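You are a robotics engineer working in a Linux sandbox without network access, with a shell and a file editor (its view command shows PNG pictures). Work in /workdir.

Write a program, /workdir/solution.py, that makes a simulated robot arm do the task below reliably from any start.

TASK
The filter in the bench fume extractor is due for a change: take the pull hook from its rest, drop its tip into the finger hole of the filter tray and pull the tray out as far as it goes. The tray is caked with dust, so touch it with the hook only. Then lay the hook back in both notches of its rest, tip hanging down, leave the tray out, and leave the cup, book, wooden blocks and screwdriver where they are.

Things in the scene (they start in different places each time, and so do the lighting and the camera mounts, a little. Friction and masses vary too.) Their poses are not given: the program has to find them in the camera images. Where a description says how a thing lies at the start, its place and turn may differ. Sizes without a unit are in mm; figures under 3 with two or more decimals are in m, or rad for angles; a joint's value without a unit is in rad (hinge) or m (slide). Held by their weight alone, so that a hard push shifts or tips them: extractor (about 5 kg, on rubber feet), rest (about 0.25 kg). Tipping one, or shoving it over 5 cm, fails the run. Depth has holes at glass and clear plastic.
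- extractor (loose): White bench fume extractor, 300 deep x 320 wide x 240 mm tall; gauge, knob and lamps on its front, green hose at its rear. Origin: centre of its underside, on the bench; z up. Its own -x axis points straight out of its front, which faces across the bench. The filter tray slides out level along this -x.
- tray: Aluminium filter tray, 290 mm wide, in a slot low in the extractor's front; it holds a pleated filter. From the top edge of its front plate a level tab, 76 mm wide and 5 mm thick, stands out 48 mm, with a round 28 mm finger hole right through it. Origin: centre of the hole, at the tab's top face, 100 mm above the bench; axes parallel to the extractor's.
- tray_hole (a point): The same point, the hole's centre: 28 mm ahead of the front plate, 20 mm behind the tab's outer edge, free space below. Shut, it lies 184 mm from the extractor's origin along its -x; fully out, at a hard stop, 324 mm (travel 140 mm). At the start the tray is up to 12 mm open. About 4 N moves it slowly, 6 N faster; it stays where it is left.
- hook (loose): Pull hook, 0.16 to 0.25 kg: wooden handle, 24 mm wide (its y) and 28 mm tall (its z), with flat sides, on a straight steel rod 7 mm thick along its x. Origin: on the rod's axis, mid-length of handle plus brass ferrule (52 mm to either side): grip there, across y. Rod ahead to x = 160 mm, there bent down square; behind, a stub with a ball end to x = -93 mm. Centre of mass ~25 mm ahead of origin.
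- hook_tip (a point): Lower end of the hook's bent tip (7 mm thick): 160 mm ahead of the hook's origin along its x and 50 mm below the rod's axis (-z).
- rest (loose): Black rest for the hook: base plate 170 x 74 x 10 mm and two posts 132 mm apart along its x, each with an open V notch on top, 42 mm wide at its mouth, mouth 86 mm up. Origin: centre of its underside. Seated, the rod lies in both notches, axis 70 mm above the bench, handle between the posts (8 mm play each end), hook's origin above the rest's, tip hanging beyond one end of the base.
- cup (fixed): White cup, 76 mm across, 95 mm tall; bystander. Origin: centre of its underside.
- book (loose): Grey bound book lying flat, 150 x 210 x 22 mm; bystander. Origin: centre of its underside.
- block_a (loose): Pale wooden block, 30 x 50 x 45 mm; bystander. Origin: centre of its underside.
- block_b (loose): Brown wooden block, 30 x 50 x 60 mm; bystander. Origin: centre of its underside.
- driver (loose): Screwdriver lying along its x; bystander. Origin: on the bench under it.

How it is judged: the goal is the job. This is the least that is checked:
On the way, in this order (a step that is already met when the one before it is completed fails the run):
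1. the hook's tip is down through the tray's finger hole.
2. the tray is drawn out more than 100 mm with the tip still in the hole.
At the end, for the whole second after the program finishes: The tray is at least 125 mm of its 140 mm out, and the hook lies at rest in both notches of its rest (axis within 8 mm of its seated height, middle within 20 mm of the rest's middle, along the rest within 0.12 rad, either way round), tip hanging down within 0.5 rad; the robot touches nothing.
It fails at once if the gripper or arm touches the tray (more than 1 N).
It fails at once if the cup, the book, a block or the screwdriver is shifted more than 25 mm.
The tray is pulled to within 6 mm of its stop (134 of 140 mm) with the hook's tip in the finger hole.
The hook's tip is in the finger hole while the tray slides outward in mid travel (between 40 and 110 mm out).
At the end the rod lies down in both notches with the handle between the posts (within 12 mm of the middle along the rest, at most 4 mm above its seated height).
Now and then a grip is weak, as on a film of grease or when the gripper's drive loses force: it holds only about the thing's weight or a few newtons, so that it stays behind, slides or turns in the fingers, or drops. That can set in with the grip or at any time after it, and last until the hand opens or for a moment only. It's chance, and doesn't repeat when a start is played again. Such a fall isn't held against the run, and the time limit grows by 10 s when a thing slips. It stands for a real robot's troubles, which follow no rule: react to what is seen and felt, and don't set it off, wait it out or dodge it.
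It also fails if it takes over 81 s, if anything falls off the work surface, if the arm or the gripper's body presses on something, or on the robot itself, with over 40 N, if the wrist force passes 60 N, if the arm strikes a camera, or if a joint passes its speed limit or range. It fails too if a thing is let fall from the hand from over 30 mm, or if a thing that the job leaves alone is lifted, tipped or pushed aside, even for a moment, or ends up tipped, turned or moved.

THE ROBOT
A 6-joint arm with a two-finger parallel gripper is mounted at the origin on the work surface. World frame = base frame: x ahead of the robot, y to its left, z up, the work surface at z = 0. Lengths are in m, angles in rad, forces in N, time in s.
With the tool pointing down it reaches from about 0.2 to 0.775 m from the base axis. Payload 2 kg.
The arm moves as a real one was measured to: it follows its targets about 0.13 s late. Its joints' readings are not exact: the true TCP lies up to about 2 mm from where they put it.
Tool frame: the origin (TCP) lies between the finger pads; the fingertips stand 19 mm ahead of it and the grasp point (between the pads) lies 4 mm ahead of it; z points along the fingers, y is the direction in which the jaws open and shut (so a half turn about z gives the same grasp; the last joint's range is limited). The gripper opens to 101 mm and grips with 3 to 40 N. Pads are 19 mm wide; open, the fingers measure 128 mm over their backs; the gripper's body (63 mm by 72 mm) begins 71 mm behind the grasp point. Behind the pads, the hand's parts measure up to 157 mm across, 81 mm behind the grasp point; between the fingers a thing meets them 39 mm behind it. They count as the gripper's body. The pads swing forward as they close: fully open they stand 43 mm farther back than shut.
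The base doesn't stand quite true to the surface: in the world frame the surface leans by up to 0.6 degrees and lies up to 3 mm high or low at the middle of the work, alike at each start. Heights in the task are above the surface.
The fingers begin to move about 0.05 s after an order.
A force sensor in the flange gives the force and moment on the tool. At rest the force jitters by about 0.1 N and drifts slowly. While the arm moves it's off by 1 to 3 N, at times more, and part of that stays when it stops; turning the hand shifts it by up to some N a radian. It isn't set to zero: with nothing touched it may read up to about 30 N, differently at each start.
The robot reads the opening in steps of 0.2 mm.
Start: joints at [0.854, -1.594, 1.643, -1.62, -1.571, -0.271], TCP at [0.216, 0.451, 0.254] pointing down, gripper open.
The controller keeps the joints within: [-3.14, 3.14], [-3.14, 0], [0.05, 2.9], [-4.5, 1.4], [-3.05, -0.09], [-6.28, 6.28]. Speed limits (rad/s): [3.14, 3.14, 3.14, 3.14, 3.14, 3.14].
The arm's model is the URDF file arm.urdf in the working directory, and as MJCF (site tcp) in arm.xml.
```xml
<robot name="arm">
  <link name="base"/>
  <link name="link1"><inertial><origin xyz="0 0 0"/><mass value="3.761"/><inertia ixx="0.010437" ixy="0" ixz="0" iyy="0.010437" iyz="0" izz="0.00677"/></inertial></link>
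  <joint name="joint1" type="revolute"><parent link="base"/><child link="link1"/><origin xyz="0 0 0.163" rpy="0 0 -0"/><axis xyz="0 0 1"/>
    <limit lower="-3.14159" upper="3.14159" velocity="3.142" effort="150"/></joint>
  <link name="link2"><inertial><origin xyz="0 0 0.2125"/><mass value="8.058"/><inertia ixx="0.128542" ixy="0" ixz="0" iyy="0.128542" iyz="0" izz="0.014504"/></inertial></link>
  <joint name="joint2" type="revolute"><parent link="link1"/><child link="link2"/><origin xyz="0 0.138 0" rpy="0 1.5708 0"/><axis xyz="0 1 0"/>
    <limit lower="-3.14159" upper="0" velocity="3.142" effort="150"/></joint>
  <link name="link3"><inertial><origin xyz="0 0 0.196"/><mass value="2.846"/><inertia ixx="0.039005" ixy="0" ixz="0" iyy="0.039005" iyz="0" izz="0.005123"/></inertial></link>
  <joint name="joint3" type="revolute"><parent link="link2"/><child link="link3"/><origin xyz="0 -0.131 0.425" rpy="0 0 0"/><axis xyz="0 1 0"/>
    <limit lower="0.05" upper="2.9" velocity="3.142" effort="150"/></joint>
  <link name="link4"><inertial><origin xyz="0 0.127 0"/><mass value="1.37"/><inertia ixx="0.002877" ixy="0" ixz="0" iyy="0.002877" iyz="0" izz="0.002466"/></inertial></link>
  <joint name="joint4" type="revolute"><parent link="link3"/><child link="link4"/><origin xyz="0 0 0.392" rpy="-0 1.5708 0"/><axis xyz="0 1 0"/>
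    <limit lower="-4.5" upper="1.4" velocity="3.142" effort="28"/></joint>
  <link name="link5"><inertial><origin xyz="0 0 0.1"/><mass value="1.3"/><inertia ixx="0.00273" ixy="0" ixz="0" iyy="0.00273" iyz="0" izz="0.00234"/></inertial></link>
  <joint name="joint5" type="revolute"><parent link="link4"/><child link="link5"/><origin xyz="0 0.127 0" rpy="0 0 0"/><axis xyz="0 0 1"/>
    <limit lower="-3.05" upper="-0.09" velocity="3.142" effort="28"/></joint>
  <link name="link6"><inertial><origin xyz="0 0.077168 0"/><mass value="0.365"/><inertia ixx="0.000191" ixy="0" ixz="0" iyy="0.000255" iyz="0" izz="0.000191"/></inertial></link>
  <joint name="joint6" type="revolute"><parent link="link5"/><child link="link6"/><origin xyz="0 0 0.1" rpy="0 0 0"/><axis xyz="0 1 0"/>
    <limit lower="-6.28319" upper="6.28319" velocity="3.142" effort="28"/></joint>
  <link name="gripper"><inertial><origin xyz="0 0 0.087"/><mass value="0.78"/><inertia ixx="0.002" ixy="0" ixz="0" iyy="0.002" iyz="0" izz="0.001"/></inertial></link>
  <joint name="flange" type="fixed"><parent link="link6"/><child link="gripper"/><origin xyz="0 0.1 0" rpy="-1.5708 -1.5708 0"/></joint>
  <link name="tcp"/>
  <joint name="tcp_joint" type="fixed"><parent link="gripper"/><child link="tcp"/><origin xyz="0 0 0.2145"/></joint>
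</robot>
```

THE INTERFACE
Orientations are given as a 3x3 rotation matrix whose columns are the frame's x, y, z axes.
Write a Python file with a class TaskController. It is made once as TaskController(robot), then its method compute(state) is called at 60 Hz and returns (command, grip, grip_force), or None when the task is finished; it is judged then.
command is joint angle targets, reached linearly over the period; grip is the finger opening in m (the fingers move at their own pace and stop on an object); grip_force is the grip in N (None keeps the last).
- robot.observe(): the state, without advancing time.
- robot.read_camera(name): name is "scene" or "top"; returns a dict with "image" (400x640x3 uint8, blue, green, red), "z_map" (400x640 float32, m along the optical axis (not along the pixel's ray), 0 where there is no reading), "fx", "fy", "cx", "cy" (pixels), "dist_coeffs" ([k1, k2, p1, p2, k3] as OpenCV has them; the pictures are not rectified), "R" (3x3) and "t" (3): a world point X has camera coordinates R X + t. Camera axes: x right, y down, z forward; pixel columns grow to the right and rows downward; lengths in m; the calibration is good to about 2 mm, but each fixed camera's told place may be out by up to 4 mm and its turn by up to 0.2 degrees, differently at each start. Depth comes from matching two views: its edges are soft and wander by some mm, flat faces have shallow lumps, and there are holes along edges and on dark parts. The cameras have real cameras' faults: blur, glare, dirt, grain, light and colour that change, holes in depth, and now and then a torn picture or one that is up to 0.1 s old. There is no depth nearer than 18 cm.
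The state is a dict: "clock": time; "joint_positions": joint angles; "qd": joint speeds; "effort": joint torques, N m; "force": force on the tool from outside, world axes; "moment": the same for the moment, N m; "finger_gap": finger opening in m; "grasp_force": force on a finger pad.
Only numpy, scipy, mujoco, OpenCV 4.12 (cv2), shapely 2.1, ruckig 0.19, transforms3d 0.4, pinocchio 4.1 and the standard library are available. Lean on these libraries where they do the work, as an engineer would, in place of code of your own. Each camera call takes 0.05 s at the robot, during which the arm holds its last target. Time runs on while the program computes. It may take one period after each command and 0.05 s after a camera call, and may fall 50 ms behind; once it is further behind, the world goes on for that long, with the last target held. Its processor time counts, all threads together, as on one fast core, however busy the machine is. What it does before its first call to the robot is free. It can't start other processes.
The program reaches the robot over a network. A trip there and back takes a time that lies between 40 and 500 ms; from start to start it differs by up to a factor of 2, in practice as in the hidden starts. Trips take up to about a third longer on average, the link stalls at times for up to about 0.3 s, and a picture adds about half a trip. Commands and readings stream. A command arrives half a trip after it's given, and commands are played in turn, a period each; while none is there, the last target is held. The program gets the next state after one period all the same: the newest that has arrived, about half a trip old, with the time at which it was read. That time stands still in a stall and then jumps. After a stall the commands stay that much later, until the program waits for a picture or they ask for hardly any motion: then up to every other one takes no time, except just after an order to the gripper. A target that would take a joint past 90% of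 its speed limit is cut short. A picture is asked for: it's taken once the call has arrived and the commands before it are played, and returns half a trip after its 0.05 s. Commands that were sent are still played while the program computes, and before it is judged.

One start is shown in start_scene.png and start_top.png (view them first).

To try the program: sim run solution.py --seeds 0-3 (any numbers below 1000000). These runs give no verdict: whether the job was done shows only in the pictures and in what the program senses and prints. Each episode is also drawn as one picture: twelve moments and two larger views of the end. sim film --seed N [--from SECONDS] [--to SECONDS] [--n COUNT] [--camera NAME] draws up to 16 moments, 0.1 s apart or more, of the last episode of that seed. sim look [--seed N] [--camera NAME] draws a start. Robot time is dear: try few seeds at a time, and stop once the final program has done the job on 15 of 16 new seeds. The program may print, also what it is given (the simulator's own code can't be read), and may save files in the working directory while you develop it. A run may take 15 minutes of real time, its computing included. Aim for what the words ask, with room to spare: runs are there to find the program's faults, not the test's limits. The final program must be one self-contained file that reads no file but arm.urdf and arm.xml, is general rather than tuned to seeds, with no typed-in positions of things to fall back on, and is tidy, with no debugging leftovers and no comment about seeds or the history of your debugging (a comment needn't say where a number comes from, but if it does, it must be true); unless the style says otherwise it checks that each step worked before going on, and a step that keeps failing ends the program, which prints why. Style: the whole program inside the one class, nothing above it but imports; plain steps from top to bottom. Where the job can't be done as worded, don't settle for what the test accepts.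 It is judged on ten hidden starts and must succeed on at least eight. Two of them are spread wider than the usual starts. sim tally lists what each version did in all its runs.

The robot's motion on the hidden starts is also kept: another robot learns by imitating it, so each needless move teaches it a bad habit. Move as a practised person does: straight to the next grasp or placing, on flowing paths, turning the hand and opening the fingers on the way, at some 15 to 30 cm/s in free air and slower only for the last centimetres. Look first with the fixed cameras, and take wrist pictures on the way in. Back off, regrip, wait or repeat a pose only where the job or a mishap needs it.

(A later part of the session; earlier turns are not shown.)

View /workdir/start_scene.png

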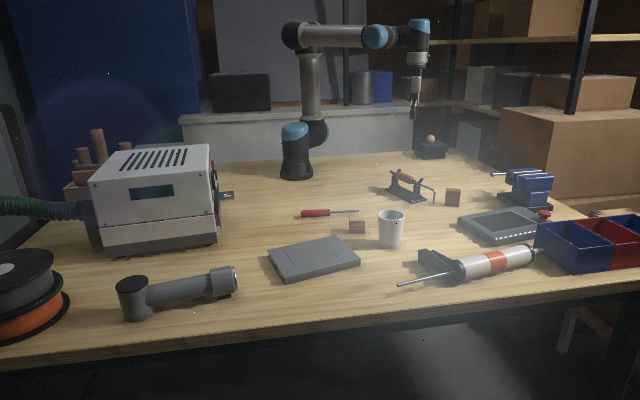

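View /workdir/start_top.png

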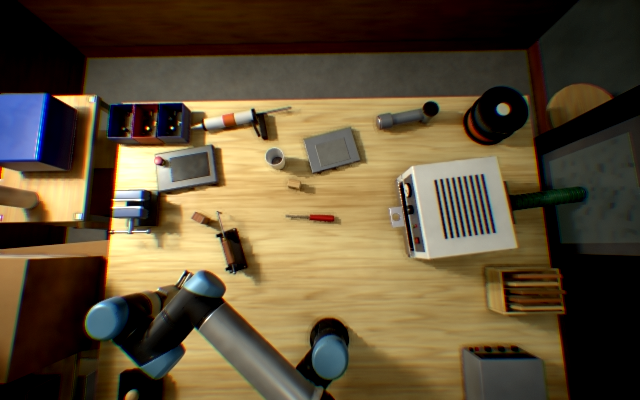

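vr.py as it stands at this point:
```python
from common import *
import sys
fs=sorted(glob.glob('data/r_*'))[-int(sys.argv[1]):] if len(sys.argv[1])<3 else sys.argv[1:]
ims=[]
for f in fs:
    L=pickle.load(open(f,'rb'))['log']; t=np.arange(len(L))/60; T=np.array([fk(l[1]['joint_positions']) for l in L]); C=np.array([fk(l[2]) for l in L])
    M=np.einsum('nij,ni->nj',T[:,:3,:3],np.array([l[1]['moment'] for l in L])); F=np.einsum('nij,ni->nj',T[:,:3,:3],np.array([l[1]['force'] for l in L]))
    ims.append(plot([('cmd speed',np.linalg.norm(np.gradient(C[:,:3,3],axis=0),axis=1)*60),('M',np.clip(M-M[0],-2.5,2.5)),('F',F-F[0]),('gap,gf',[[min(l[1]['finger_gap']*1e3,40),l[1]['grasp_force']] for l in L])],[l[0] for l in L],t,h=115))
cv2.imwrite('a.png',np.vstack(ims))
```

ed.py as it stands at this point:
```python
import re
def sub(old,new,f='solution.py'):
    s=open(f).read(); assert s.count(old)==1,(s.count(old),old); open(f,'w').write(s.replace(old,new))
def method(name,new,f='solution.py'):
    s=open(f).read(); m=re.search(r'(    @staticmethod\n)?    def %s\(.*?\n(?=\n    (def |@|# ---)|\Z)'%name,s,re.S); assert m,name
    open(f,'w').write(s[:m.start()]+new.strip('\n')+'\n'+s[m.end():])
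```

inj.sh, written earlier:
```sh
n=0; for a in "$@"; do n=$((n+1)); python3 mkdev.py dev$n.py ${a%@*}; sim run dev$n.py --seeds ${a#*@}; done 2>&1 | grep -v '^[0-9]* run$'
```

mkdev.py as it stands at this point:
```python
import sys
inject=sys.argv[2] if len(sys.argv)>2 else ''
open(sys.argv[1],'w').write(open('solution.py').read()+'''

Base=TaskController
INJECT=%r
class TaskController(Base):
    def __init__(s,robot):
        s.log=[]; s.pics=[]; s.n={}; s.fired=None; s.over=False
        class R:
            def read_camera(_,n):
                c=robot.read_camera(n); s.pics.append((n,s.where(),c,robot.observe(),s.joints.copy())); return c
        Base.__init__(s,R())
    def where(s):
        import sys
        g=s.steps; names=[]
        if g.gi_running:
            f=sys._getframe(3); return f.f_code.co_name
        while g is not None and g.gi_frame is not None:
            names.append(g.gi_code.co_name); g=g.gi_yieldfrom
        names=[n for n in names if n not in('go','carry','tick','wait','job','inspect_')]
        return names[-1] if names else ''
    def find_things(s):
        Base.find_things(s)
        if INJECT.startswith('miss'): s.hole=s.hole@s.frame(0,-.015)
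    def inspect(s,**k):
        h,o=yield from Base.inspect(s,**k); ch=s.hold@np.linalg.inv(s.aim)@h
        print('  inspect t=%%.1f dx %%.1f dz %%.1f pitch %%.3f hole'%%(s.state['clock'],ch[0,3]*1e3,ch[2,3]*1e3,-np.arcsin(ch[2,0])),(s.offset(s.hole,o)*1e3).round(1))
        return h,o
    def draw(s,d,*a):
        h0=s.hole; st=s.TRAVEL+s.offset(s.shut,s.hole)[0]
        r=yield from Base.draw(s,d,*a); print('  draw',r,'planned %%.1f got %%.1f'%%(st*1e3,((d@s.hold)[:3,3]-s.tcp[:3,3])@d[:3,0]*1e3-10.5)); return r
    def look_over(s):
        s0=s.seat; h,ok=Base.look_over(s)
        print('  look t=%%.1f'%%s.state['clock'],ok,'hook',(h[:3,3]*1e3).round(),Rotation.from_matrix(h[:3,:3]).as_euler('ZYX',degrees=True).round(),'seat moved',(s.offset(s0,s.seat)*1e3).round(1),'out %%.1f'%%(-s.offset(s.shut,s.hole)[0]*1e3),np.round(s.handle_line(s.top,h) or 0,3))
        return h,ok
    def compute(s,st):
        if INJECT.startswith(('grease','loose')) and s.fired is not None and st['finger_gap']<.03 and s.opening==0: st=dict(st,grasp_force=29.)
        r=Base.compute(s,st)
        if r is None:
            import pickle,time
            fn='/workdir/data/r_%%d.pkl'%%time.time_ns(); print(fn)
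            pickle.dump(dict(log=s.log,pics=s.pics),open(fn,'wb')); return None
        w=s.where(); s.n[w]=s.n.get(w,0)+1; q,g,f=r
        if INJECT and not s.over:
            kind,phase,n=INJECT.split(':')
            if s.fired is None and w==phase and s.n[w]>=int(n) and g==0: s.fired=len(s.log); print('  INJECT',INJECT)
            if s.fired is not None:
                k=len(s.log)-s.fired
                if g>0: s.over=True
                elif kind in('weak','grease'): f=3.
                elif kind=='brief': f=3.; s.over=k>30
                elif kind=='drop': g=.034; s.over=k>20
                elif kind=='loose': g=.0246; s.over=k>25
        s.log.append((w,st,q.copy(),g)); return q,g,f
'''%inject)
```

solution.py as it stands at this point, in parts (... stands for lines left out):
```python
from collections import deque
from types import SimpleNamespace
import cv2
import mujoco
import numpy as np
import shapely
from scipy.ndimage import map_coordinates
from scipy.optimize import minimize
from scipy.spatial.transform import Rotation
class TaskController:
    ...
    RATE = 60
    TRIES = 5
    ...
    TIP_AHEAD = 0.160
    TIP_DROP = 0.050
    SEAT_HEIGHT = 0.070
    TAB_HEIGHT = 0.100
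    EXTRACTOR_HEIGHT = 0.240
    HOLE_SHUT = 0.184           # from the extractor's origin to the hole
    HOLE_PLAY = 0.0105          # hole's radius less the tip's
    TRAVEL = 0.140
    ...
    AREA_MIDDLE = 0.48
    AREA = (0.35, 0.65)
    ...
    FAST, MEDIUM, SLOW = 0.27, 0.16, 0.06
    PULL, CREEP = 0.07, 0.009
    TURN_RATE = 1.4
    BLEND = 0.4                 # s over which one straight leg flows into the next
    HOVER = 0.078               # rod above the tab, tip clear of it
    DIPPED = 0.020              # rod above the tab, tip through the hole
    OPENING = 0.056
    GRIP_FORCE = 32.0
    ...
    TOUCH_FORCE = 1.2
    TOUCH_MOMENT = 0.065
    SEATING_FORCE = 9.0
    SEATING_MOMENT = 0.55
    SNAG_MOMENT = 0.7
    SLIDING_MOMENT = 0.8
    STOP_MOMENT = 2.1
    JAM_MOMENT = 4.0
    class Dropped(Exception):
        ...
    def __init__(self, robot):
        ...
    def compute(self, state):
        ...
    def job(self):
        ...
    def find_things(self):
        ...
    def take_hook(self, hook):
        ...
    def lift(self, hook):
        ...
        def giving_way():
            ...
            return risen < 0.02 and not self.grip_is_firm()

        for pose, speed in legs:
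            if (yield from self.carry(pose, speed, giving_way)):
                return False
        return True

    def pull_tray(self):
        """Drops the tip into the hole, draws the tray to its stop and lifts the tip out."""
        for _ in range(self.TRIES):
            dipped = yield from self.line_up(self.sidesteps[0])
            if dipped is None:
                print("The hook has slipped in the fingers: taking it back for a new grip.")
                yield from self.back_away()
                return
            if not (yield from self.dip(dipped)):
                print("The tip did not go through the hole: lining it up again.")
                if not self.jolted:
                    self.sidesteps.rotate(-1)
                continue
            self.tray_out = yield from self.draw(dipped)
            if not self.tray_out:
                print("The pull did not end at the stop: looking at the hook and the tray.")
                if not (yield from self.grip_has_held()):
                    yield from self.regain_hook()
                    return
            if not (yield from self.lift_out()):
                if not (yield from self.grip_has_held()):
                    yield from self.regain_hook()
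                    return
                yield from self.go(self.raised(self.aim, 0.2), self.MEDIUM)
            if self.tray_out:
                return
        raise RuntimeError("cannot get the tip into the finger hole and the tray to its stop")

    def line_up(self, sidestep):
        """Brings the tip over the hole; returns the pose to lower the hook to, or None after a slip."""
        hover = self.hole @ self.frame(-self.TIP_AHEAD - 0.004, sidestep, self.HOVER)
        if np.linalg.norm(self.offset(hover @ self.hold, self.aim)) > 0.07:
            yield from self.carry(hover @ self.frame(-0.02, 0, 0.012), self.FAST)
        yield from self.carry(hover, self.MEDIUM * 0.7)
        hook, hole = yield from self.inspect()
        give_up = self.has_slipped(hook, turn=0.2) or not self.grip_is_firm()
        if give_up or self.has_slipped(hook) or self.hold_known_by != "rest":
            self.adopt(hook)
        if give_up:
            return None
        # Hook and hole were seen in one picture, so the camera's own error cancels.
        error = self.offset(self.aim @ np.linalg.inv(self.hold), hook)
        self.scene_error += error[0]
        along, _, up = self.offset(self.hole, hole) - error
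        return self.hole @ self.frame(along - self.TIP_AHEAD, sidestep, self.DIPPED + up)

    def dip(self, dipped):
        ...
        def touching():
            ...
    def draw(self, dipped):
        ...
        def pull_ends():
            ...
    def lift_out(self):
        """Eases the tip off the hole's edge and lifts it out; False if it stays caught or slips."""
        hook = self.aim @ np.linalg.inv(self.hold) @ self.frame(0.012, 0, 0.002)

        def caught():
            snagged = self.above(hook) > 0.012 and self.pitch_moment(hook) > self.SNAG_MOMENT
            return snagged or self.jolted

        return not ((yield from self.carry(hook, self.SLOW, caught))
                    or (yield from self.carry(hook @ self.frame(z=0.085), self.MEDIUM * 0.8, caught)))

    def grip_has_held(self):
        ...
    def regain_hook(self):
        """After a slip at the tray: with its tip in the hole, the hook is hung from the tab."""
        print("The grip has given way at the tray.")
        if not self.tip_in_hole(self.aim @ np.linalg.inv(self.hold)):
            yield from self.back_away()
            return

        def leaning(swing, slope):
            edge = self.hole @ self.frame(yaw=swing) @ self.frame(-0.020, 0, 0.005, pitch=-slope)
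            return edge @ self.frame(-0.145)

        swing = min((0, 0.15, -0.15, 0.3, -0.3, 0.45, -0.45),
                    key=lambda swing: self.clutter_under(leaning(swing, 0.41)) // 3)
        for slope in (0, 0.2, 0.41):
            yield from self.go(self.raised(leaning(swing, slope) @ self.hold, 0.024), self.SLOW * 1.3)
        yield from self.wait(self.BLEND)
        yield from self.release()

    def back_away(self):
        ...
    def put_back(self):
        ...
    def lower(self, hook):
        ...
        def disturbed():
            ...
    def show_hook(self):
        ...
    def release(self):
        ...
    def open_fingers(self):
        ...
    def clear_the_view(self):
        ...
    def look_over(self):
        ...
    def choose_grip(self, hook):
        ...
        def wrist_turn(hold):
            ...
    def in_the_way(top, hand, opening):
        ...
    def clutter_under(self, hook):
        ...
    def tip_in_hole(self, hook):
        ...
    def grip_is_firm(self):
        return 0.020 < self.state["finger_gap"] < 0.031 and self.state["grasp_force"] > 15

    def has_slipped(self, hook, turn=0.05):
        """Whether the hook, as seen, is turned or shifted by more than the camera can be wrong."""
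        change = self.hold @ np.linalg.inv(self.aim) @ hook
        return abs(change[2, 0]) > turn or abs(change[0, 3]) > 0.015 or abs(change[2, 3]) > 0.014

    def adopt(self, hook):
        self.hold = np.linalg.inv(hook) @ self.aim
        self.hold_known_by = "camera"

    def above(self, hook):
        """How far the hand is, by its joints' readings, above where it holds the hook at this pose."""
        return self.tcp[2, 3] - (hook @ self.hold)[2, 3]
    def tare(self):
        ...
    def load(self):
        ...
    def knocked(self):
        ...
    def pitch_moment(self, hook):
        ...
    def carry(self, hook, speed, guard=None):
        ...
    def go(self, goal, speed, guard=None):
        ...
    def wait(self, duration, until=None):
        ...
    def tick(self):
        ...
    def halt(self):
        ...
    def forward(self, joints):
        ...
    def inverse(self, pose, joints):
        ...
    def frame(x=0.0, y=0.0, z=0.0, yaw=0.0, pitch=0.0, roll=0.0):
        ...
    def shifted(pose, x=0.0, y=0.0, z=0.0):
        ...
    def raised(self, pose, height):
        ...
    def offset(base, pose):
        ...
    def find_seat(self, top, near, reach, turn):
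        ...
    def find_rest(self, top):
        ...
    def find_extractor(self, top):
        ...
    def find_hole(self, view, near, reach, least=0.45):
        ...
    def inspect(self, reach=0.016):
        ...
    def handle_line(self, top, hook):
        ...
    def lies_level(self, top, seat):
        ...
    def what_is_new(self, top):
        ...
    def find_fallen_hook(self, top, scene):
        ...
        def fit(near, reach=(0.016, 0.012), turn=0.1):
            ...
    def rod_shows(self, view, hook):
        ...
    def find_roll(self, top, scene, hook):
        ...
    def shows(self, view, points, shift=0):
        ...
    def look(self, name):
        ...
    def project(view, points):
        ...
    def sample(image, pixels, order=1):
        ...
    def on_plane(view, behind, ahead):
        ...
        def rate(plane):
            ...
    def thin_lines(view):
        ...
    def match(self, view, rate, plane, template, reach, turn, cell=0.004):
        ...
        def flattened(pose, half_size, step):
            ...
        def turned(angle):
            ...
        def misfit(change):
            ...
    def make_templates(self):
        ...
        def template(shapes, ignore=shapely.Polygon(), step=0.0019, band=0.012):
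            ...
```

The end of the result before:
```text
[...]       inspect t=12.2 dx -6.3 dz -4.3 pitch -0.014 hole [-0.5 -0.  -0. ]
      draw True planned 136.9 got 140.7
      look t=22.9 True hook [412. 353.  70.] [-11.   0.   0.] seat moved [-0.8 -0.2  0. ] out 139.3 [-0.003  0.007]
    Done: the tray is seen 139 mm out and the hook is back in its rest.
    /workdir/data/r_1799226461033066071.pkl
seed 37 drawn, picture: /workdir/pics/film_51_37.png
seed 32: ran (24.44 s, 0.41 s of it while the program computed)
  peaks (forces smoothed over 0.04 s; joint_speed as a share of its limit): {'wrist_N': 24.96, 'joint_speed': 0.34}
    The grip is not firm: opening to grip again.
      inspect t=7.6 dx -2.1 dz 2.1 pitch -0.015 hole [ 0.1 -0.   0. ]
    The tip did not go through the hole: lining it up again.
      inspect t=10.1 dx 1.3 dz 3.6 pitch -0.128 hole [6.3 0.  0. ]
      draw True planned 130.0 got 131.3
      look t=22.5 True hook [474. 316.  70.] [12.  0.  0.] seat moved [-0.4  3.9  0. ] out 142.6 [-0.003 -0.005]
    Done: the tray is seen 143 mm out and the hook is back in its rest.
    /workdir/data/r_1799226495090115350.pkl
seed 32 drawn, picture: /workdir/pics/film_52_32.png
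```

```bash
cd /workdir; sim run solution.py --seeds 100-107 | grep -v -e drawn -e printed
```

```text
seed 100: ran (20.03 s, 0.17 s of it while the program computed)
  peaks (forces smoothed over 0.04 s; joint_speed as a share of its limit): {'wrist_N': 19.38, 'joint_speed': 0.29}
    The grip is not firm: opening to grip again.
    Done: the tray is seen 138 mm out and the hook is back in its rest.
seed 101: ran (18.33 s, 0.18 s of it while the program computed)
  peaks (forces smoothed over 0.04 s; joint_speed as a share of its limit): {'wrist_N': 18.65, 'joint_speed': 0.33}
    Done: the tray is seen 137 mm out and the hook is back in its rest.
seed 102: ran (18.92 s, 0.18 s of it while the program computed)
  peaks (forces smoothed over 0.04 s; joint_speed as a share of its limit): {'wrist_N': 17.26, 'joint_speed': 0.4}
    Done: the tray is seen 140 mm out and the hook is back in its rest.
seed 103: ran (18.77 s, 0.17 s of it while the program computed)
  peaks (forces smoothed over 0.04 s; joint_speed as a share of its limit): {'wrist_N': 17.8, 'joint_speed': 0.35}
    Done: the tray is seen 139 mm out and the hook is back in its rest.
seed 104: ran (19.14 s, 0.16 s of it while the program computed)
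  peaks (forces smoothed over 0.04 s; joint_speed as a share of its limit): {'wrist_N': 18.01, 'joint_speed': 0.4}
    Done: the tray is seen 140 mm out and the hook is back in its rest.
seed 105: ran (23.46 s, 0.17 s of it while the program computed)
  peaks (forces smoothed over 0.04 s; joint_speed as a share of its limit): {'wrist_N': 25.44, 'joint_speed': 0.34}
    The pull did not end at the stop: looking at the hook and the tray.
    Done: the tray is seen 144 mm out and the hook is back in its rest.
seed 106: ran (19.64 s, 0.18 s of it while the program computed)
  peaks (forces smoothed over 0.04 s; joint_speed as a share of its limit): {'wrist_N': 20.04, 'joint_speed': 0.33}
    Done: the tray is seen 139 mm out and the hook is back in its rest.
seed 107: ran (18.52 s, 0.18 s of it while the program computed)
  peaks (forces smoothed over 0.04 s; joint_speed as a share of its limit): {'wrist_N': 19.38, 'joint_speed': 0.25}
    Done: the tray is seen 139 mm out and the hook is back in its rest.
8 run
```

```bash
cd /workdir; sim film --seed 105 --from 7 --to 16 --n 12; python3 mkdev.py dev.py; sim run dev.py --seeds 105; python3 vr.py 1
```

View /workdir/a.png

View /workdir/pics/part_2_105.png

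```text
picture: /workdir/pics/part_2_105.png
seed 105: ran (18.12 s, 0.37 s of it while the program computed)
  peaks (forces smoothed over 0.04 s; joint_speed as a share of its limit): {'wrist_N': 21.64, 'joint_speed': 0.34}
  printed:
      inspect t=5.8 dx -2.1 dz -2.8 pitch -0.007 hole [ 2.9 -0.   0. ]
      draw True planned 135.6 got 129.5
      look t=16.1 True hook [388. 438.  70.] [5. 0. 0.] seat moved [0.1 2.7 0. ] out 140.1 [-0.002  0.002]
    Done: the tray is seen 140 mm out and the hook is back in its rest.
    /workdir/data/r_1799226611034102670.pkl
seed 105 drawn, picture: /workdir/pics/film_61_105.png
1 run
```

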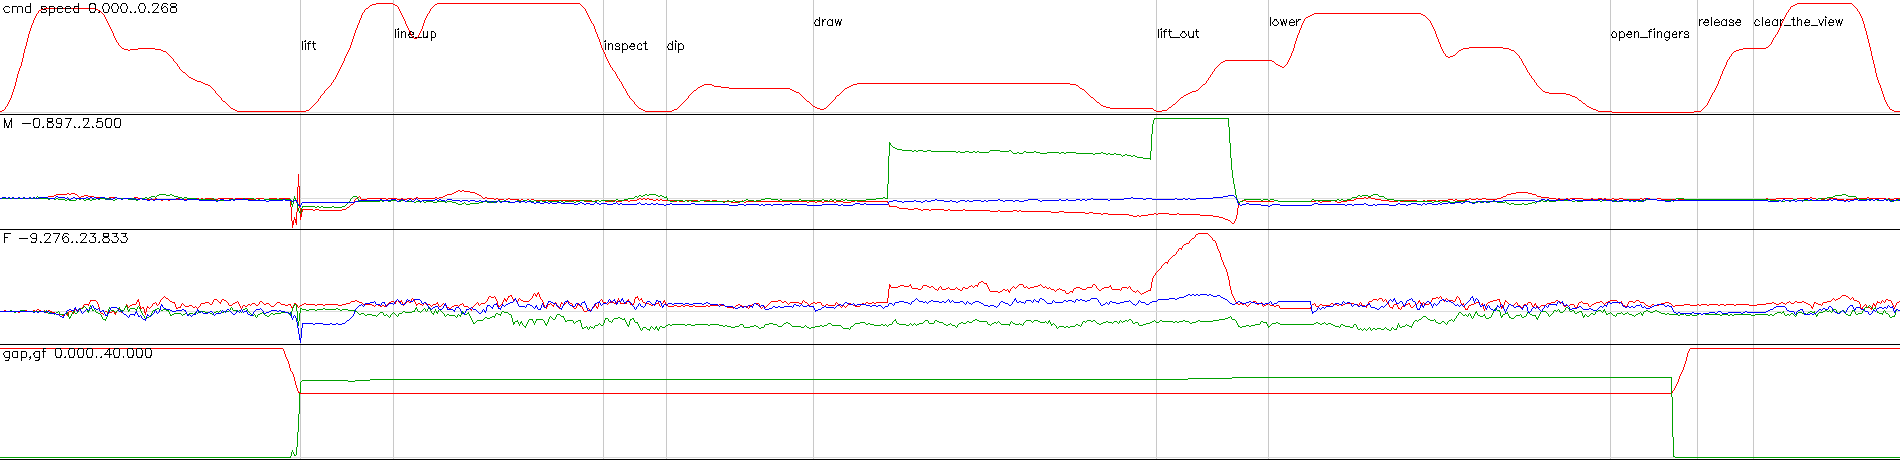

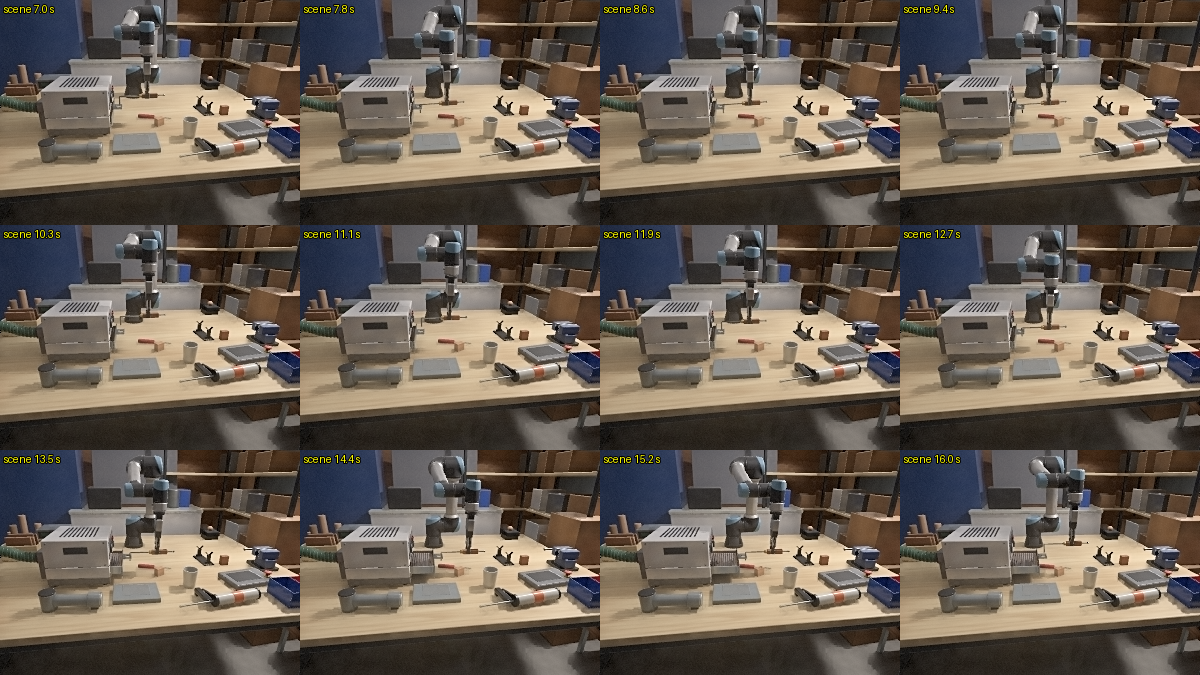

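```bash
cd /workdir; python3 - <<'E'
from ed import *
method('pull_tray','''
    def pull_tray(self):
        """Drops the tip into the hole, draws the tray to its stop and lifts the tip out."""
        if not (yield from self.insert_tip()):
            print("The hook has slipped in the fingers: taking it back for a new grip.")
            yield from self.back_away()
            return
        start = self.aim
        for _ in range(self.TRIES):
            self.tray_out = yield from self.draw(start)
            if self.tray_out:
                break
            print("The pull did not end at the stop: looking at the hook and the tray.")
            if not ((yield from self.grip_has_held()) and self.tip_in_hole(self.held_hook())):
                yield from self.regain_hook()
                return
            start = self.shifted(self.aim, *(self.HOLE_PLAY * self.hole[:3, 0]))
        else:
            raise RuntimeError("cannot draw the tray to its stop")
        if (yield from self.lift_out()):
            return
        if (yield from self.grip_has_held()):
            yield from self.go(self.raised(self.aim, 0.2), self.MEDIUM)
        else:
            yield from self.regain_hook()

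    def insert_tip(self):
        """Puts the tip through the middle of the hole; False if the hook needs a new grip first."""
        for _ in range(self.TRIES):
            dipped = yield from self.line_up(self.sidesteps[0])
            if dipped is None:
                return False
            if (yield from self.dip(dipped)):
                return True
            print("The tip did not go through the hole: lining it up again.")
            if not self.jolted:
                self.sidesteps.rotate(-1)
        raise RuntimeError("cannot get the tip into the finger hole")
''')
method('draw','''
    def draw(self, start):
        """Pulls from the hand's pose with the tip in mid hole; True if it ends at the tray's stop."""
        outward = -self.hole[:3, 0]
        stroke = self.TRAVEL + self.offset(self.shut, self.hole)[0] + self.HOLE_PLAY
        felt = SimpleNamespace(out=0.0, unloaded=0.0, stop=False)

        def pull_ends():
            out = (self.tcp - start)[:3, 3] @ outward
            moment = self.pitch_moment(self.hole)
            # A hand that moves without the tray's load has missed the hole or slides on the handle.
            if 2 * self.HOLE_PLAY < out < stroke - 0.015 and moment < self.SLIDING_MOMENT:
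                felt.unloaded += min(out - felt.out, self.PULL / self.RATE)
            else:
                felt.unloaded = 0.0
            felt.out = out
            felt.stop = moment > self.STOP_MOMENT and abs(out - stroke) < 0.014
            return felt.stop or felt.unloaded > 0.005 or moment > self.JAM_MOMENT or self.jolted

        for distance, speed in ((stroke - 0.006, self.PULL), (stroke + 0.018, self.CREEP)):
            if (yield from self.go(self.shifted(start, *(distance * outward)), speed, pull_ends)):
                break
        out = min((self.aim - start)[:3, 3] @ outward, stroke)
        self.hole = self.hole @ self.frame(min(0.0, self.HOLE_PLAY - out))
        return felt.stop
''')
s=open('solution.py').read(); s=s.replace("self.aim @ np.linalg.inv(self.hold)","self.held_hook()"); open('solution.py','w').write(s)
sub("""    def adopt(self, hook):
""","""    def held_hook(self):
        \"\"\"Where the hook is taken to be with the hand at its aim.\"\"\"
        return self.aim @ np.linalg.inv(self.hold)

    def adopt(self, hook):
""")
sub('"""After a slip at the tray: with its tip in the hole, the hook is hung from the tab."""','"""After a mishap at the tray: with its tip in the hole, the hook is hung from the tab."""')
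sub('print("The grip has given way at the tray.")','print("The hook needs a new grip.")')
sub("((d@s.hold)[:3,3]-s.tcp[:3,3])@d[:3,0]","(d[:3,3]-s.tcp[:3,3])@s.hole[:3,0]",'mkdev.py')
E
grep -n "held_hook" solution.py; bash inj.sh brief:draw:50@38 weak:draw:90@39 | grep -v printed
```

```text
210:            if not ((yield from self.grip_has_held()) and self.tip_in_hole(self.held_hook())):
249:        error = self.offset(self.held_hook(), hook)
301:        hook = self.held_hook() @ self.frame(0.012, 0, 0.002)
322:        if not self.tip_in_hole(self.held_hook()):
492:    def held_hook(self):
seed 38: ran (34.09 s, 0.81 s of it while the program computed)
  peaks (forces smoothed over 0.04 s; joint_speed as a share of its limit): {'wrist_N': 18.71, 'joint_speed': 0.37}
      inspect t=6.0 dx -4.3 dz -3.0 pitch 0.000 hole [-5.7 -0.   0. ]
      INJECT brief:draw:50
      draw False planned 136.0 got 25.0
    The pull did not end at the stop: looking at the hook and the tray.
      inspect t=9.0 dx 2.1 dz -5.1 pitch -0.012 hole [0. 0. 0.]
    The hook needs a new grip.
      look t=14.6 False hook [541. -25.  43.] [-102.  -24.    0.] seat moved [0.1 1.2 0. ] out 54.4 [-0.002  0.009]
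      inspect t=21.6 dx 4.5 dz -2.5 pitch -0.009 hole [ 1.5 -0.   0. ]
      draw True planned 85.6 got 79.8
      look t=32.3 True hook [430. 222.  70.] [5. 0. 0.] seat moved [-0.6 -1.6  0. ] out 140.9 [-0.005 -0.015]
    Done: the tray is seen 141 mm out and the hook is back in its rest.
    /workdir/data/r_1799226694502606557.pkl
seed 38 drawn, picture: /workdir/pics/film_62_38.png
seed 39: ran (34.04 s, 0.81 s of it while the program computed)
  peaks (forces smoothed over 0.04 s; joint_speed as a share of its limit): {'wrist_N': 20.88, 'joint_speed': 0.37}
      inspect t=6.1 dx -0.1 dz 1.0 pitch 0.002 hole [-6.1  0.   0. ]
      INJECT weak:draw:90
      draw False planned 131.8 got 71.2
    The pull did not end at the stop: looking at the hook and the tray.
      inspect t=9.9 dx 2.2 dz -2.5 pitch -0.000 hole [-1.9  0.   0. ]
    The hook needs a new grip.
      look t=15.2 False hook [453.  -8.  45.] [-95. -24.   0.] seat moved [ 0.4 -3.3  0. ] out 102.0 [-0.002  0.059]
      inspect t=21.8 dx -1.9 dz -5.6 pitch -0.027 hole [-6.3 -0.   0. ]
      draw True planned 38.0 got 33.5
      look t=32.0 True hook [429. 356.  70.] [14.  0.  0.] seat moved [-1.3  0.1  0. ] out 138.8 [-0.006 -0.091]
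    Done: the tray is seen 139 mm out and the hook is back in its rest.
    /workdir/data/r_1799226744445578158.pkl
seed 39 drawn, picture: /workdir/pics/film_63_39.png
```

```bash
cd /workdir; sed -i 's/s.over=k>30/s.over=k>6/' mkdev.py; bash inj.sh brief:draw:50@38 | grep -v printed
```

```text
seed 38: ran (21.02 s, 0.47 s of it while the program computed)
  peaks (forces smoothed over 0.04 s; joint_speed as a share of its limit): {'wrist_N': 25.33, 'joint_speed': 0.37}
      inspect t=6.0 dx -4.3 dz -3.0 pitch 0.000 hole [-5.7 -0.   0. ]
      INJECT brief:draw:50
      draw False planned 136.0 got 25.0
    The pull did not end at the stop: looking at the hook and the tray.
      inspect t=9.0 dx 1.8 dz -5.0 pitch -0.014 hole [0. 0. 0.]
      draw True planned 89.1 got 85.5
      look t=19.1 True hook [431. 221.  70.] [6. 0. 0.] seat moved [ 1.  -1.6  0. ] out 140.5 [-0.002  0.034]
    Done: the tray is seen 141 mm out and the hook is back in its rest.
    /workdir/data/r_1799226783313605596.pkl
seed 38 drawn, picture: /workdir/pics/film_64_38.png
```

```bash
cd /workdir; md5sum solution.py; sim run solution.py --seeds 200-207 | grep -v -e drawn -e printed
```

```text
b56109f89ea0b1bb08a6e166442824bf  solution.py
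seed 200: ran (17.91 s, 0.19 s of it while the program computed)
  peaks (forces smoothed over 0.04 s; joint_speed as a share of its limit): {'wrist_N': 17.95, 'joint_speed': 0.29}
    Done: the tray is seen 139 mm out and the hook is back in its rest.
seed 201: ran (18.29 s, 0.19 s of it while the program computed)
  peaks (forces smoothed over 0.04 s; joint_speed as a share of its limit): {'wrist_N': 18.11, 'joint_speed': 0.27}
    Done: the tray is seen 139 mm out and the hook is back in its rest.
seed 202: ran (19.52 s, 0.19 s of it while the program computed)
  peaks (forces smoothed over 0.04 s; joint_speed as a share of its limit): {'wrist_N': 20.82, 'joint_speed': 0.26}
    Done: the tray is seen 139 mm out and the hook is back in its rest.
seed 203: ran (19.17 s, 0.19 s of it while the program computed)
  peaks (forces smoothed over 0.04 s; joint_speed as a share of its limit): {'wrist_N': 18.99, 'joint_speed': 0.35}
    Done: the tray is seen 142 mm out and the hook is back in its rest.
seed 204: ran (18.96 s, 0.17 s of it while the program computed)
  peaks (forces smoothed over 0.04 s; joint_speed as a share of its limit): {'wrist_N': 18.22, 'joint_speed': 0.33}
    Done: the tray is seen 141 mm out and the hook is back in its rest.
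seed 205: ran (18.14 s, 0.16 s of it while the program computed)
  peaks (forces smoothed over 0.04 s; joint_speed as a share of its limit): {'wrist_N': 17.42, 'joint_speed': 0.34}
    Done: the tray is seen 142 mm out and the hook is back in its rest.
seed 206: ran (17.25 s, 0.2 s of it while the program computed)
  peaks (forces smoothed over 0.04 s; joint_speed as a share of its limit): {'wrist_N': 17.03, 'joint_speed': 0.36}
    Done: the tray is seen 139 mm out and the hook is back in its rest.
seed 207: ran (18.76 s, 0.19 s of it while the program computed)
  peaks (forces smoothed over 0.04 s; joint_speed as a share of its limit): {'wrist_N': 19.52, 'joint_speed': 0.39}
    Done: the tray is seen 140 mm out and the hook is back in its rest.
8 run
```

```bash
cd /workdir; sim run solution.py --seeds 208-215 | grep -v -e drawn -e printed; python3 - <<'E'
import cv2,glob,numpy as np
for name,r in (('a',range(200,208)),('b',range(208,216))):
    t=[]
    for s in r:
        im=cv2.imread(glob.glob('pics/film_*_%d.png'%s)[0]); t.append(np.hstack([cv2.resize(x,None,fx=1.6,fy=1.6,interpolation=2) for x in (im[820:1000,170:460],im[820:1000,760:1080])]))
    cv2.imwrite(name+'.png',np.vstack([np.hstack(t[i:i+2]) for i in range(0,8,2)]))
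E
```

View /workdir/a.png

View /workdir/b.png

```text
seed 208: ran (18.49 s, 0.17 s of it while the program computed)
  peaks (forces smoothed over 0.04 s; joint_speed as a share of its limit): {'wrist_N': 21.56, 'joint_speed': 0.23}
    Done: the tray is seen 138 mm out and the hook is back in its rest.
seed 209: ran (18.37 s, 0.17 s of it while the program computed)
  peaks (forces smoothed over 0.04 s; joint_speed as a share of its limit): {'wrist_N': 15.65, 'joint_speed': 0.38}
    Done: the tray is seen 142 mm out and the hook is back in its rest.
seed 210: ran (18.75 s, 0.16 s of it while the program computed)
  peaks (forces smoothed over 0.04 s; joint_speed as a share of its limit): {'wrist_N': 17.66, 'joint_speed': 0.35}
    Done: the tray is seen 142 mm out and the hook is back in its rest.
seed 211: ran (17.78 s, 0.19 s of it while the program computed)
  peaks (forces smoothed over 0.04 s; joint_speed as a share of its limit): {'wrist_N': 15.98, 'joint_speed': 0.33}
    Done: the tray is seen 139 mm out and the hook is back in its rest.
seed 212: ran (18.1 s, 0.17 s of it while the program computed)
  peaks (forces smoothed over 0.04 s; joint_speed as a share of its limit): {'wrist_N': 18.1, 'joint_speed': 0.33}
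    Done: the tray is seen 141 mm out and the hook is back in its rest.
seed 213: ran (18.06 s, 0.16 s of it while the program computed)
  peaks (forces smoothed over 0.04 s; joint_speed as a share of its limit): {'wrist_N': 15.72, 'joint_speed': 0.37}
    Done: the tray is seen 141 mm out and the hook is back in its rest.
seed 214: ran (18.26 s, 0.18 s of it while the program computed)
  peaks (forces smoothed over 0.04 s; joint_speed as a share of its limit): {'wrist_N': 20.21, 'joint_speed': 0.35}
    Done: the tray is seen 139 mm out and the hook is back in its rest.
seed 215: ran (17.5 s, 0.18 s of it while the program computed)
  peaks (forces smoothed over 0.04 s; joint_speed as a share of its limit): {'wrist_N': 15.63, 'joint_speed': 0.32}
    Done: the tray is seen 139 mm out and the hook is back in its rest.
8 run
```

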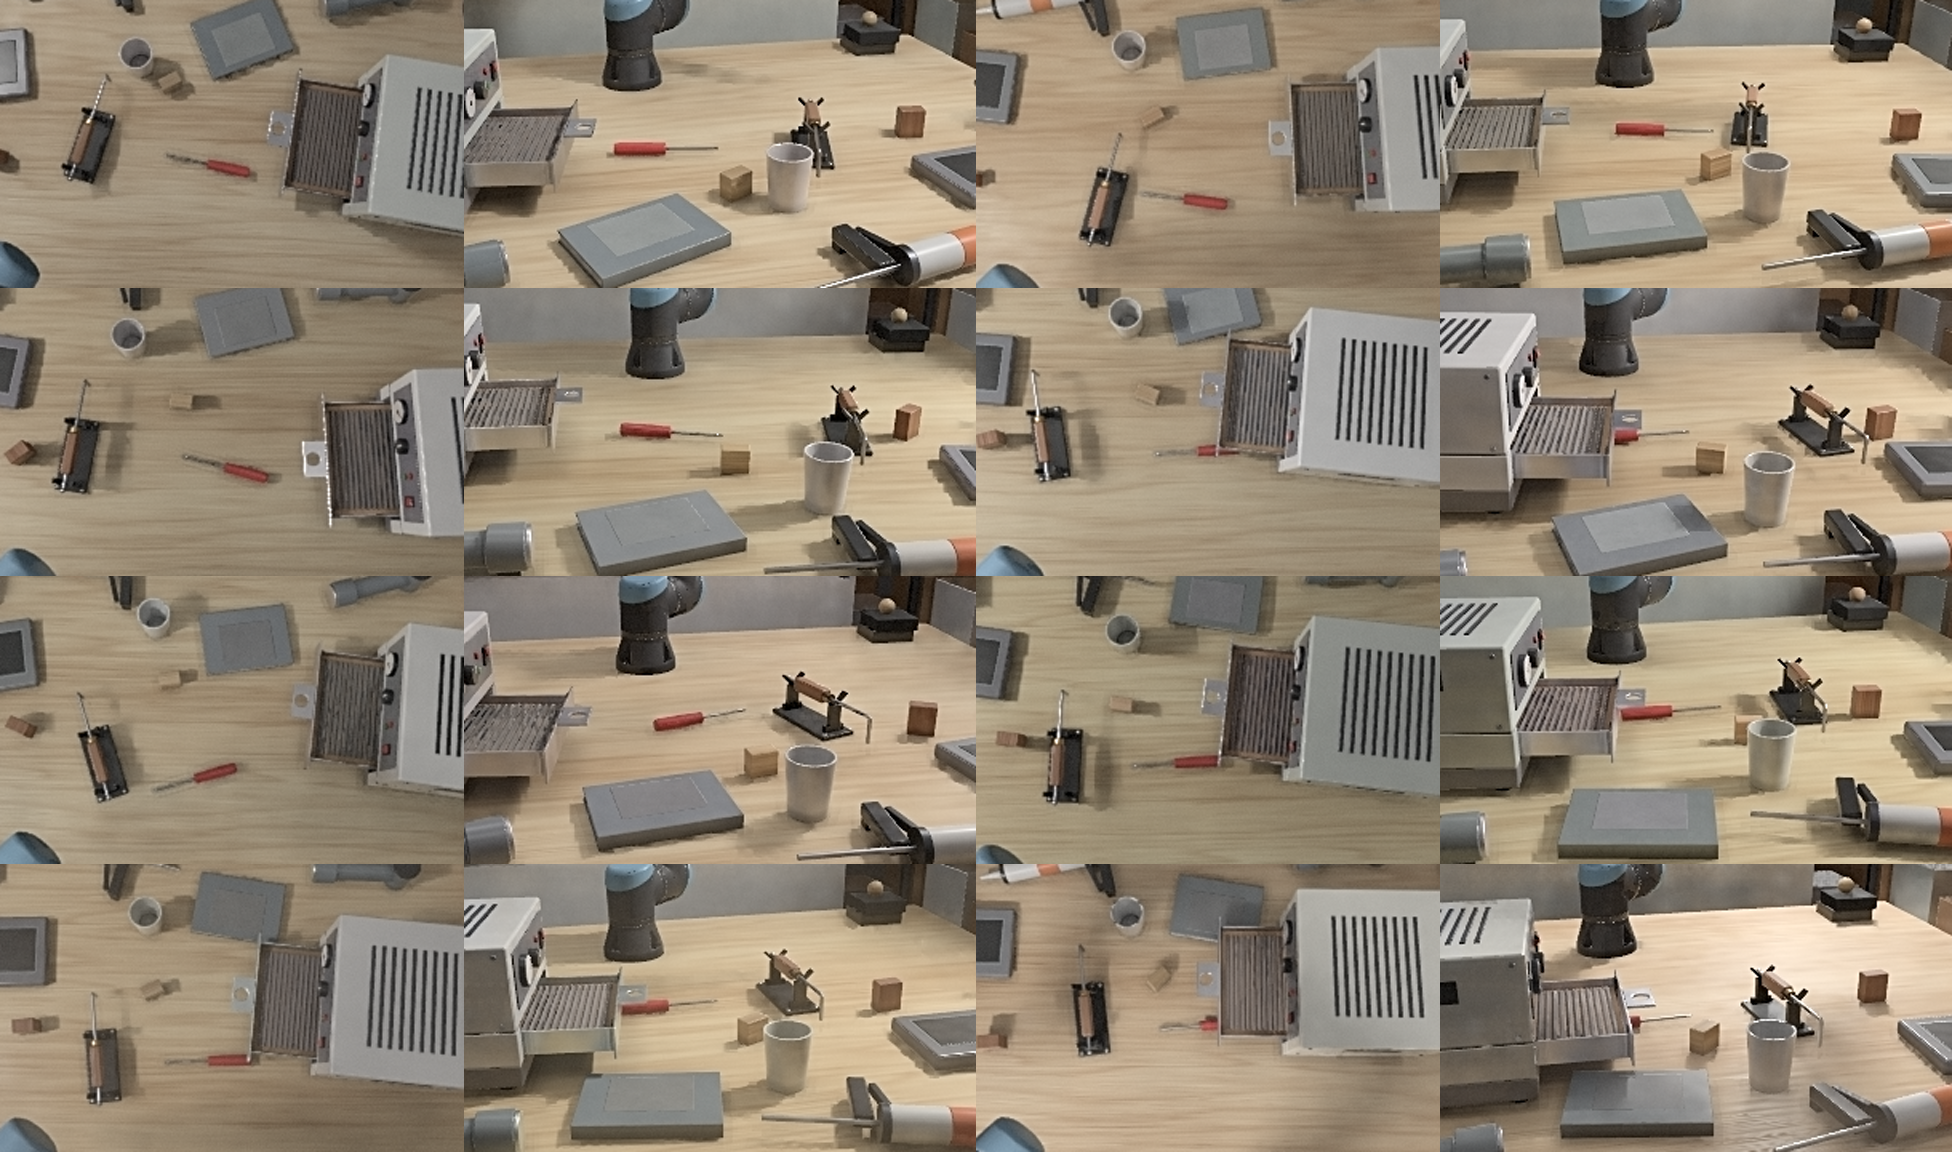

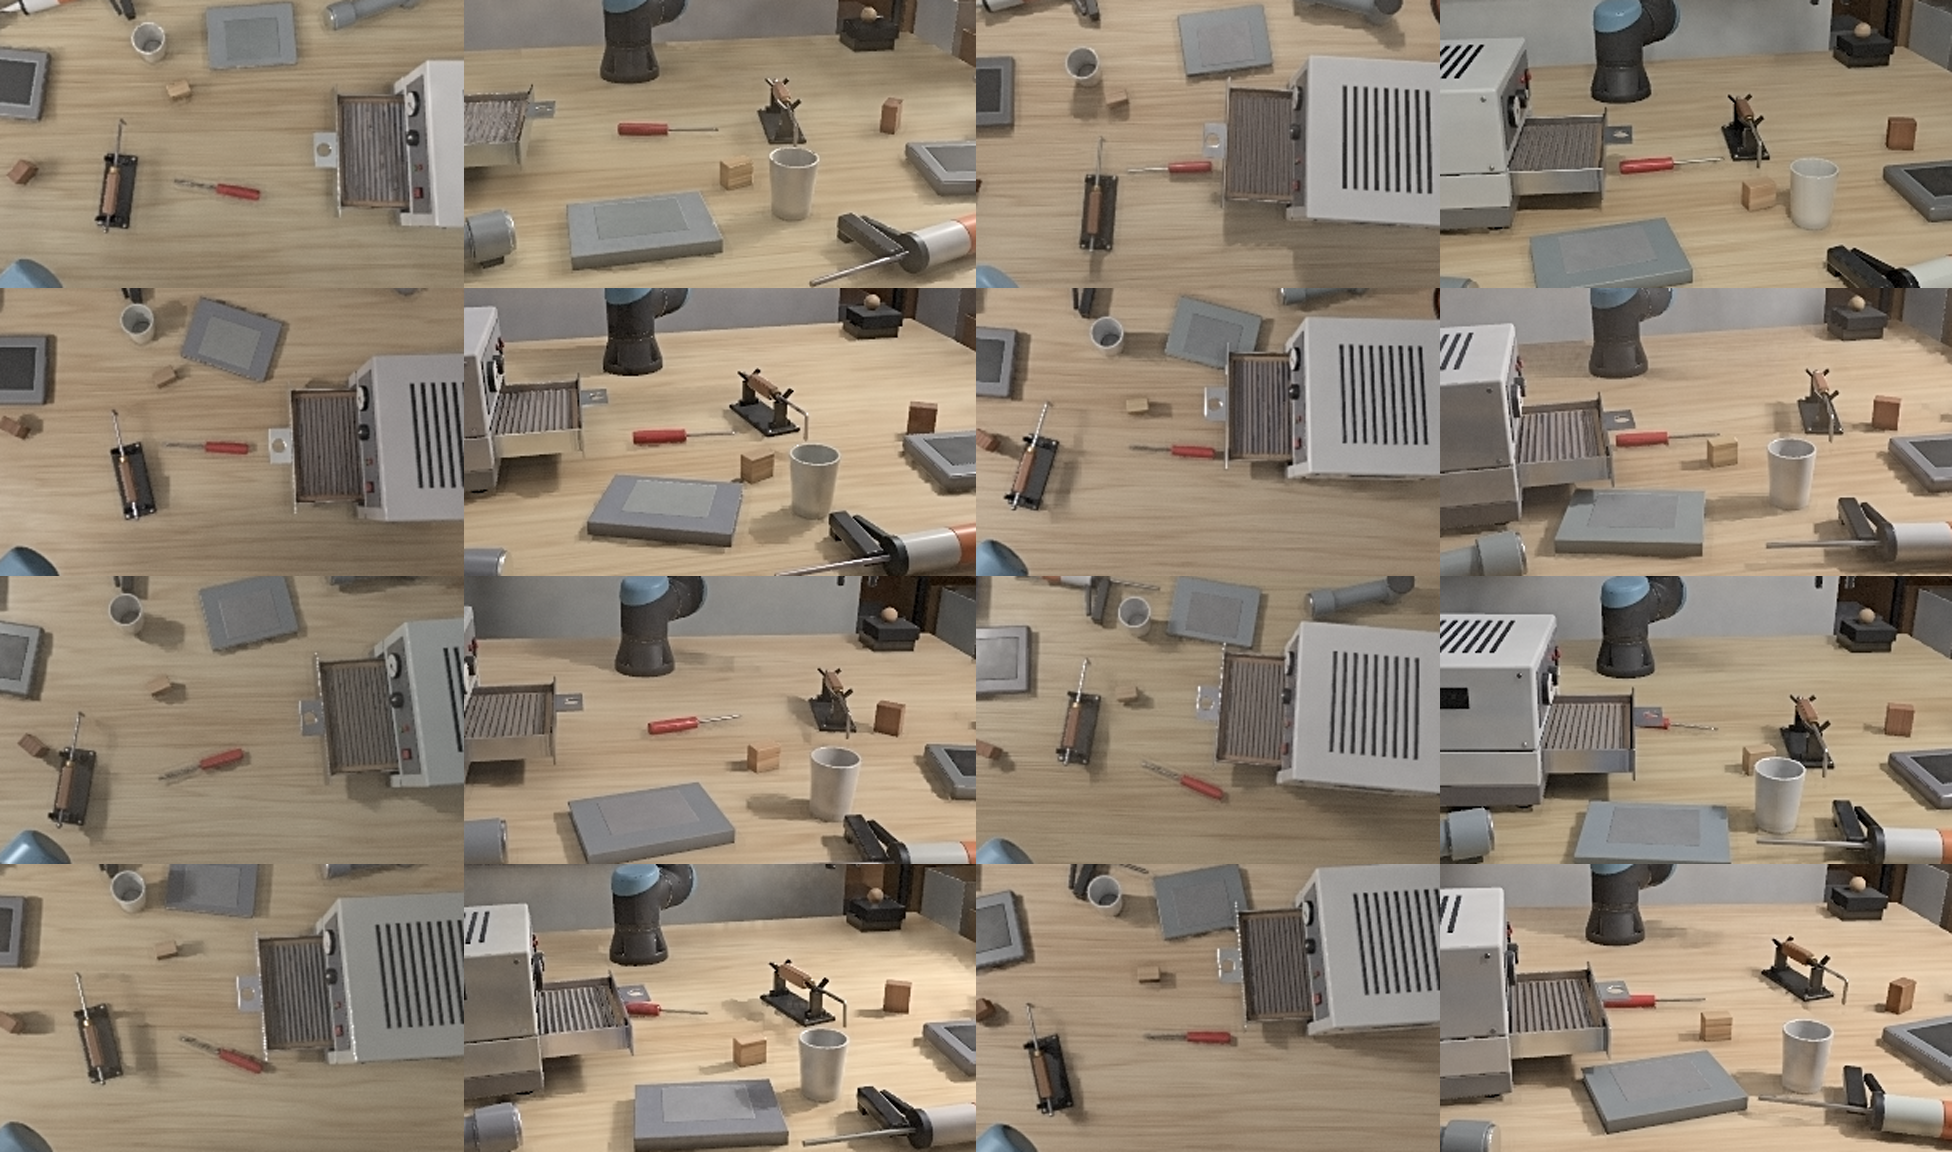

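```bash
cd /workdir; mkdir -p dev; mv cap.py base.py per.py common.py off.py ed.py mkdev.py inj.sh dev*.py x_*.py t[0-9].py v*.py a.png b.png data dev/ 2>/dev/null; rm -rf __pycache__; md5sum solution.py; sim tally solution.py; ls; grep -n -i -E "seed|debug|/workdir" solution.py
```

```text
b56109f89ea0b1bb08a6e166442824bf  solution.py
versions 1-25: 46 runs
version 26, dev3.py: 1 runs, on seeds 32; peak wrist force 19 N, highest fall 0 mm, largest shift of a thing to be left alone 0 mm
version 27, dev4.py: 1 runs, on seeds 34; peak wrist force 10 N, highest fall 0 mm, largest shift of a thing to be left alone 0 mm
version 28, dev1.py: 1 runs, on seeds 35; peak wrist force 20 N, highest fall 0 mm, largest shift of a thing to be left alone 0 mm
version 29, dev2.py: 1 runs, on seeds 36; peak wrist force 21 N, highest fall 3 mm, largest shift of a thing to be left alone 0 mm
version 30, dev3.py: 1 runs, on seeds 37; peak wrist force 18 N, highest fall 34 mm, largest shift of a thing to be left alone 0 mm
version 31, dev4.py: 1 runs, on seeds 32; peak wrist force 25 N, highest fall 0 mm, largest shift of a thing to be left alone 0 mm
version 32, solution.py: 8 runs, on seeds 100-107; peak wrist force 25 N, highest fall 1 mm, largest shift of a thing to be left alone 0 mm
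version 33, dev.py: 1 runs, on seeds 105; peak wrist force 22 N, highest fall 0 mm, largest shift of a thing to be left alone 0 mm
version 34, dev1.py: 1 runs, on seeds 38; peak wrist force 19 N, highest fall 1 mm, largest shift of a thing to be left alone 0 mm
version 35, dev2.py: 1 runs, on seeds 39; peak wrist force 21 N, highest fall 1 mm, largest shift of a thing to be left alone 0 mm
version 36, dev1.py: 1 runs, on seeds 38; peak wrist force 25 N, highest fall 2 mm, largest shift of a thing to be left alone 0 mm
version 37, solution.py as it stands: 16 runs, on seeds 200-215; peak wrist force 22 N, highest fall 0 mm, largest shift of a thing to be left alone 0 mm
arm.urdf
arm.xml
dev
pics
solution.py
start_scene.png
start_top.png
```

```bash
cd /workdir; sim tally | cut -c1-190
```

```text
versions 1-25: 46 runs
version 26, dev3.py: 1 runs, on seeds 32; peak wrist force 19 N, highest fall 0 mm, largest shift of a thing to be left alone 0 mm
version 27, dev4.py: 1 runs, on seeds 34; peak wrist force 10 N, highest fall 0 mm, largest shift of a thing to be left alone 0 mm
version 28, dev1.py: 1 runs, on seeds 35; peak wrist force 20 N, highest fall 0 mm, largest shift of a thing to be left alone 0 mm
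version 29, dev2.py: 1 runs, on seeds 36; peak wrist force 21 N, highest fall 3 mm, largest shift of a thing to be left alone 0 mm
version 30, dev3.py: 1 runs, on seeds 37; peak wrist force 18 N, highest fall 34 mm, largest shift of a thing to be left alone 0 mm
version 31, dev4.py: 1 runs, on seeds 32; peak wrist force 25 N, highest fall 0 mm, largest shift of a thing to be left alone 0 mm
version 32, solution.py: 8 runs, on seeds 100-107; peak wrist force 25 N, highest fall 1 mm, largest shift of a thing to be left alone 0 mm
version 33, dev.py: 1 runs, on seeds 105; peak wrist force 22 N, highest fall 0 mm, largest shift of a thing to be left alone 0 mm
version 34, dev1.py: 1 runs, on seeds 38; peak wrist force 19 N, highest fall 1 mm, largest shift of a thing to be left alone 0 mm
version 35, dev2.py: 1 runs, on seeds 39; peak wrist force 21 N, highest fall 1 mm, largest shift of a thing to be left alone 0 mm
version 36, dev1.py: 1 runs, on seeds 38; peak wrist force 25 N, highest fall 2 mm, largest shift of a thing to be left alone 0 mm
version 37, solution.py as it stands: 16 runs, on seeds 200-215; peak wrist force 22 N, highest fall 0 mm, largest shift of a thing to be left alone 0 mm
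```

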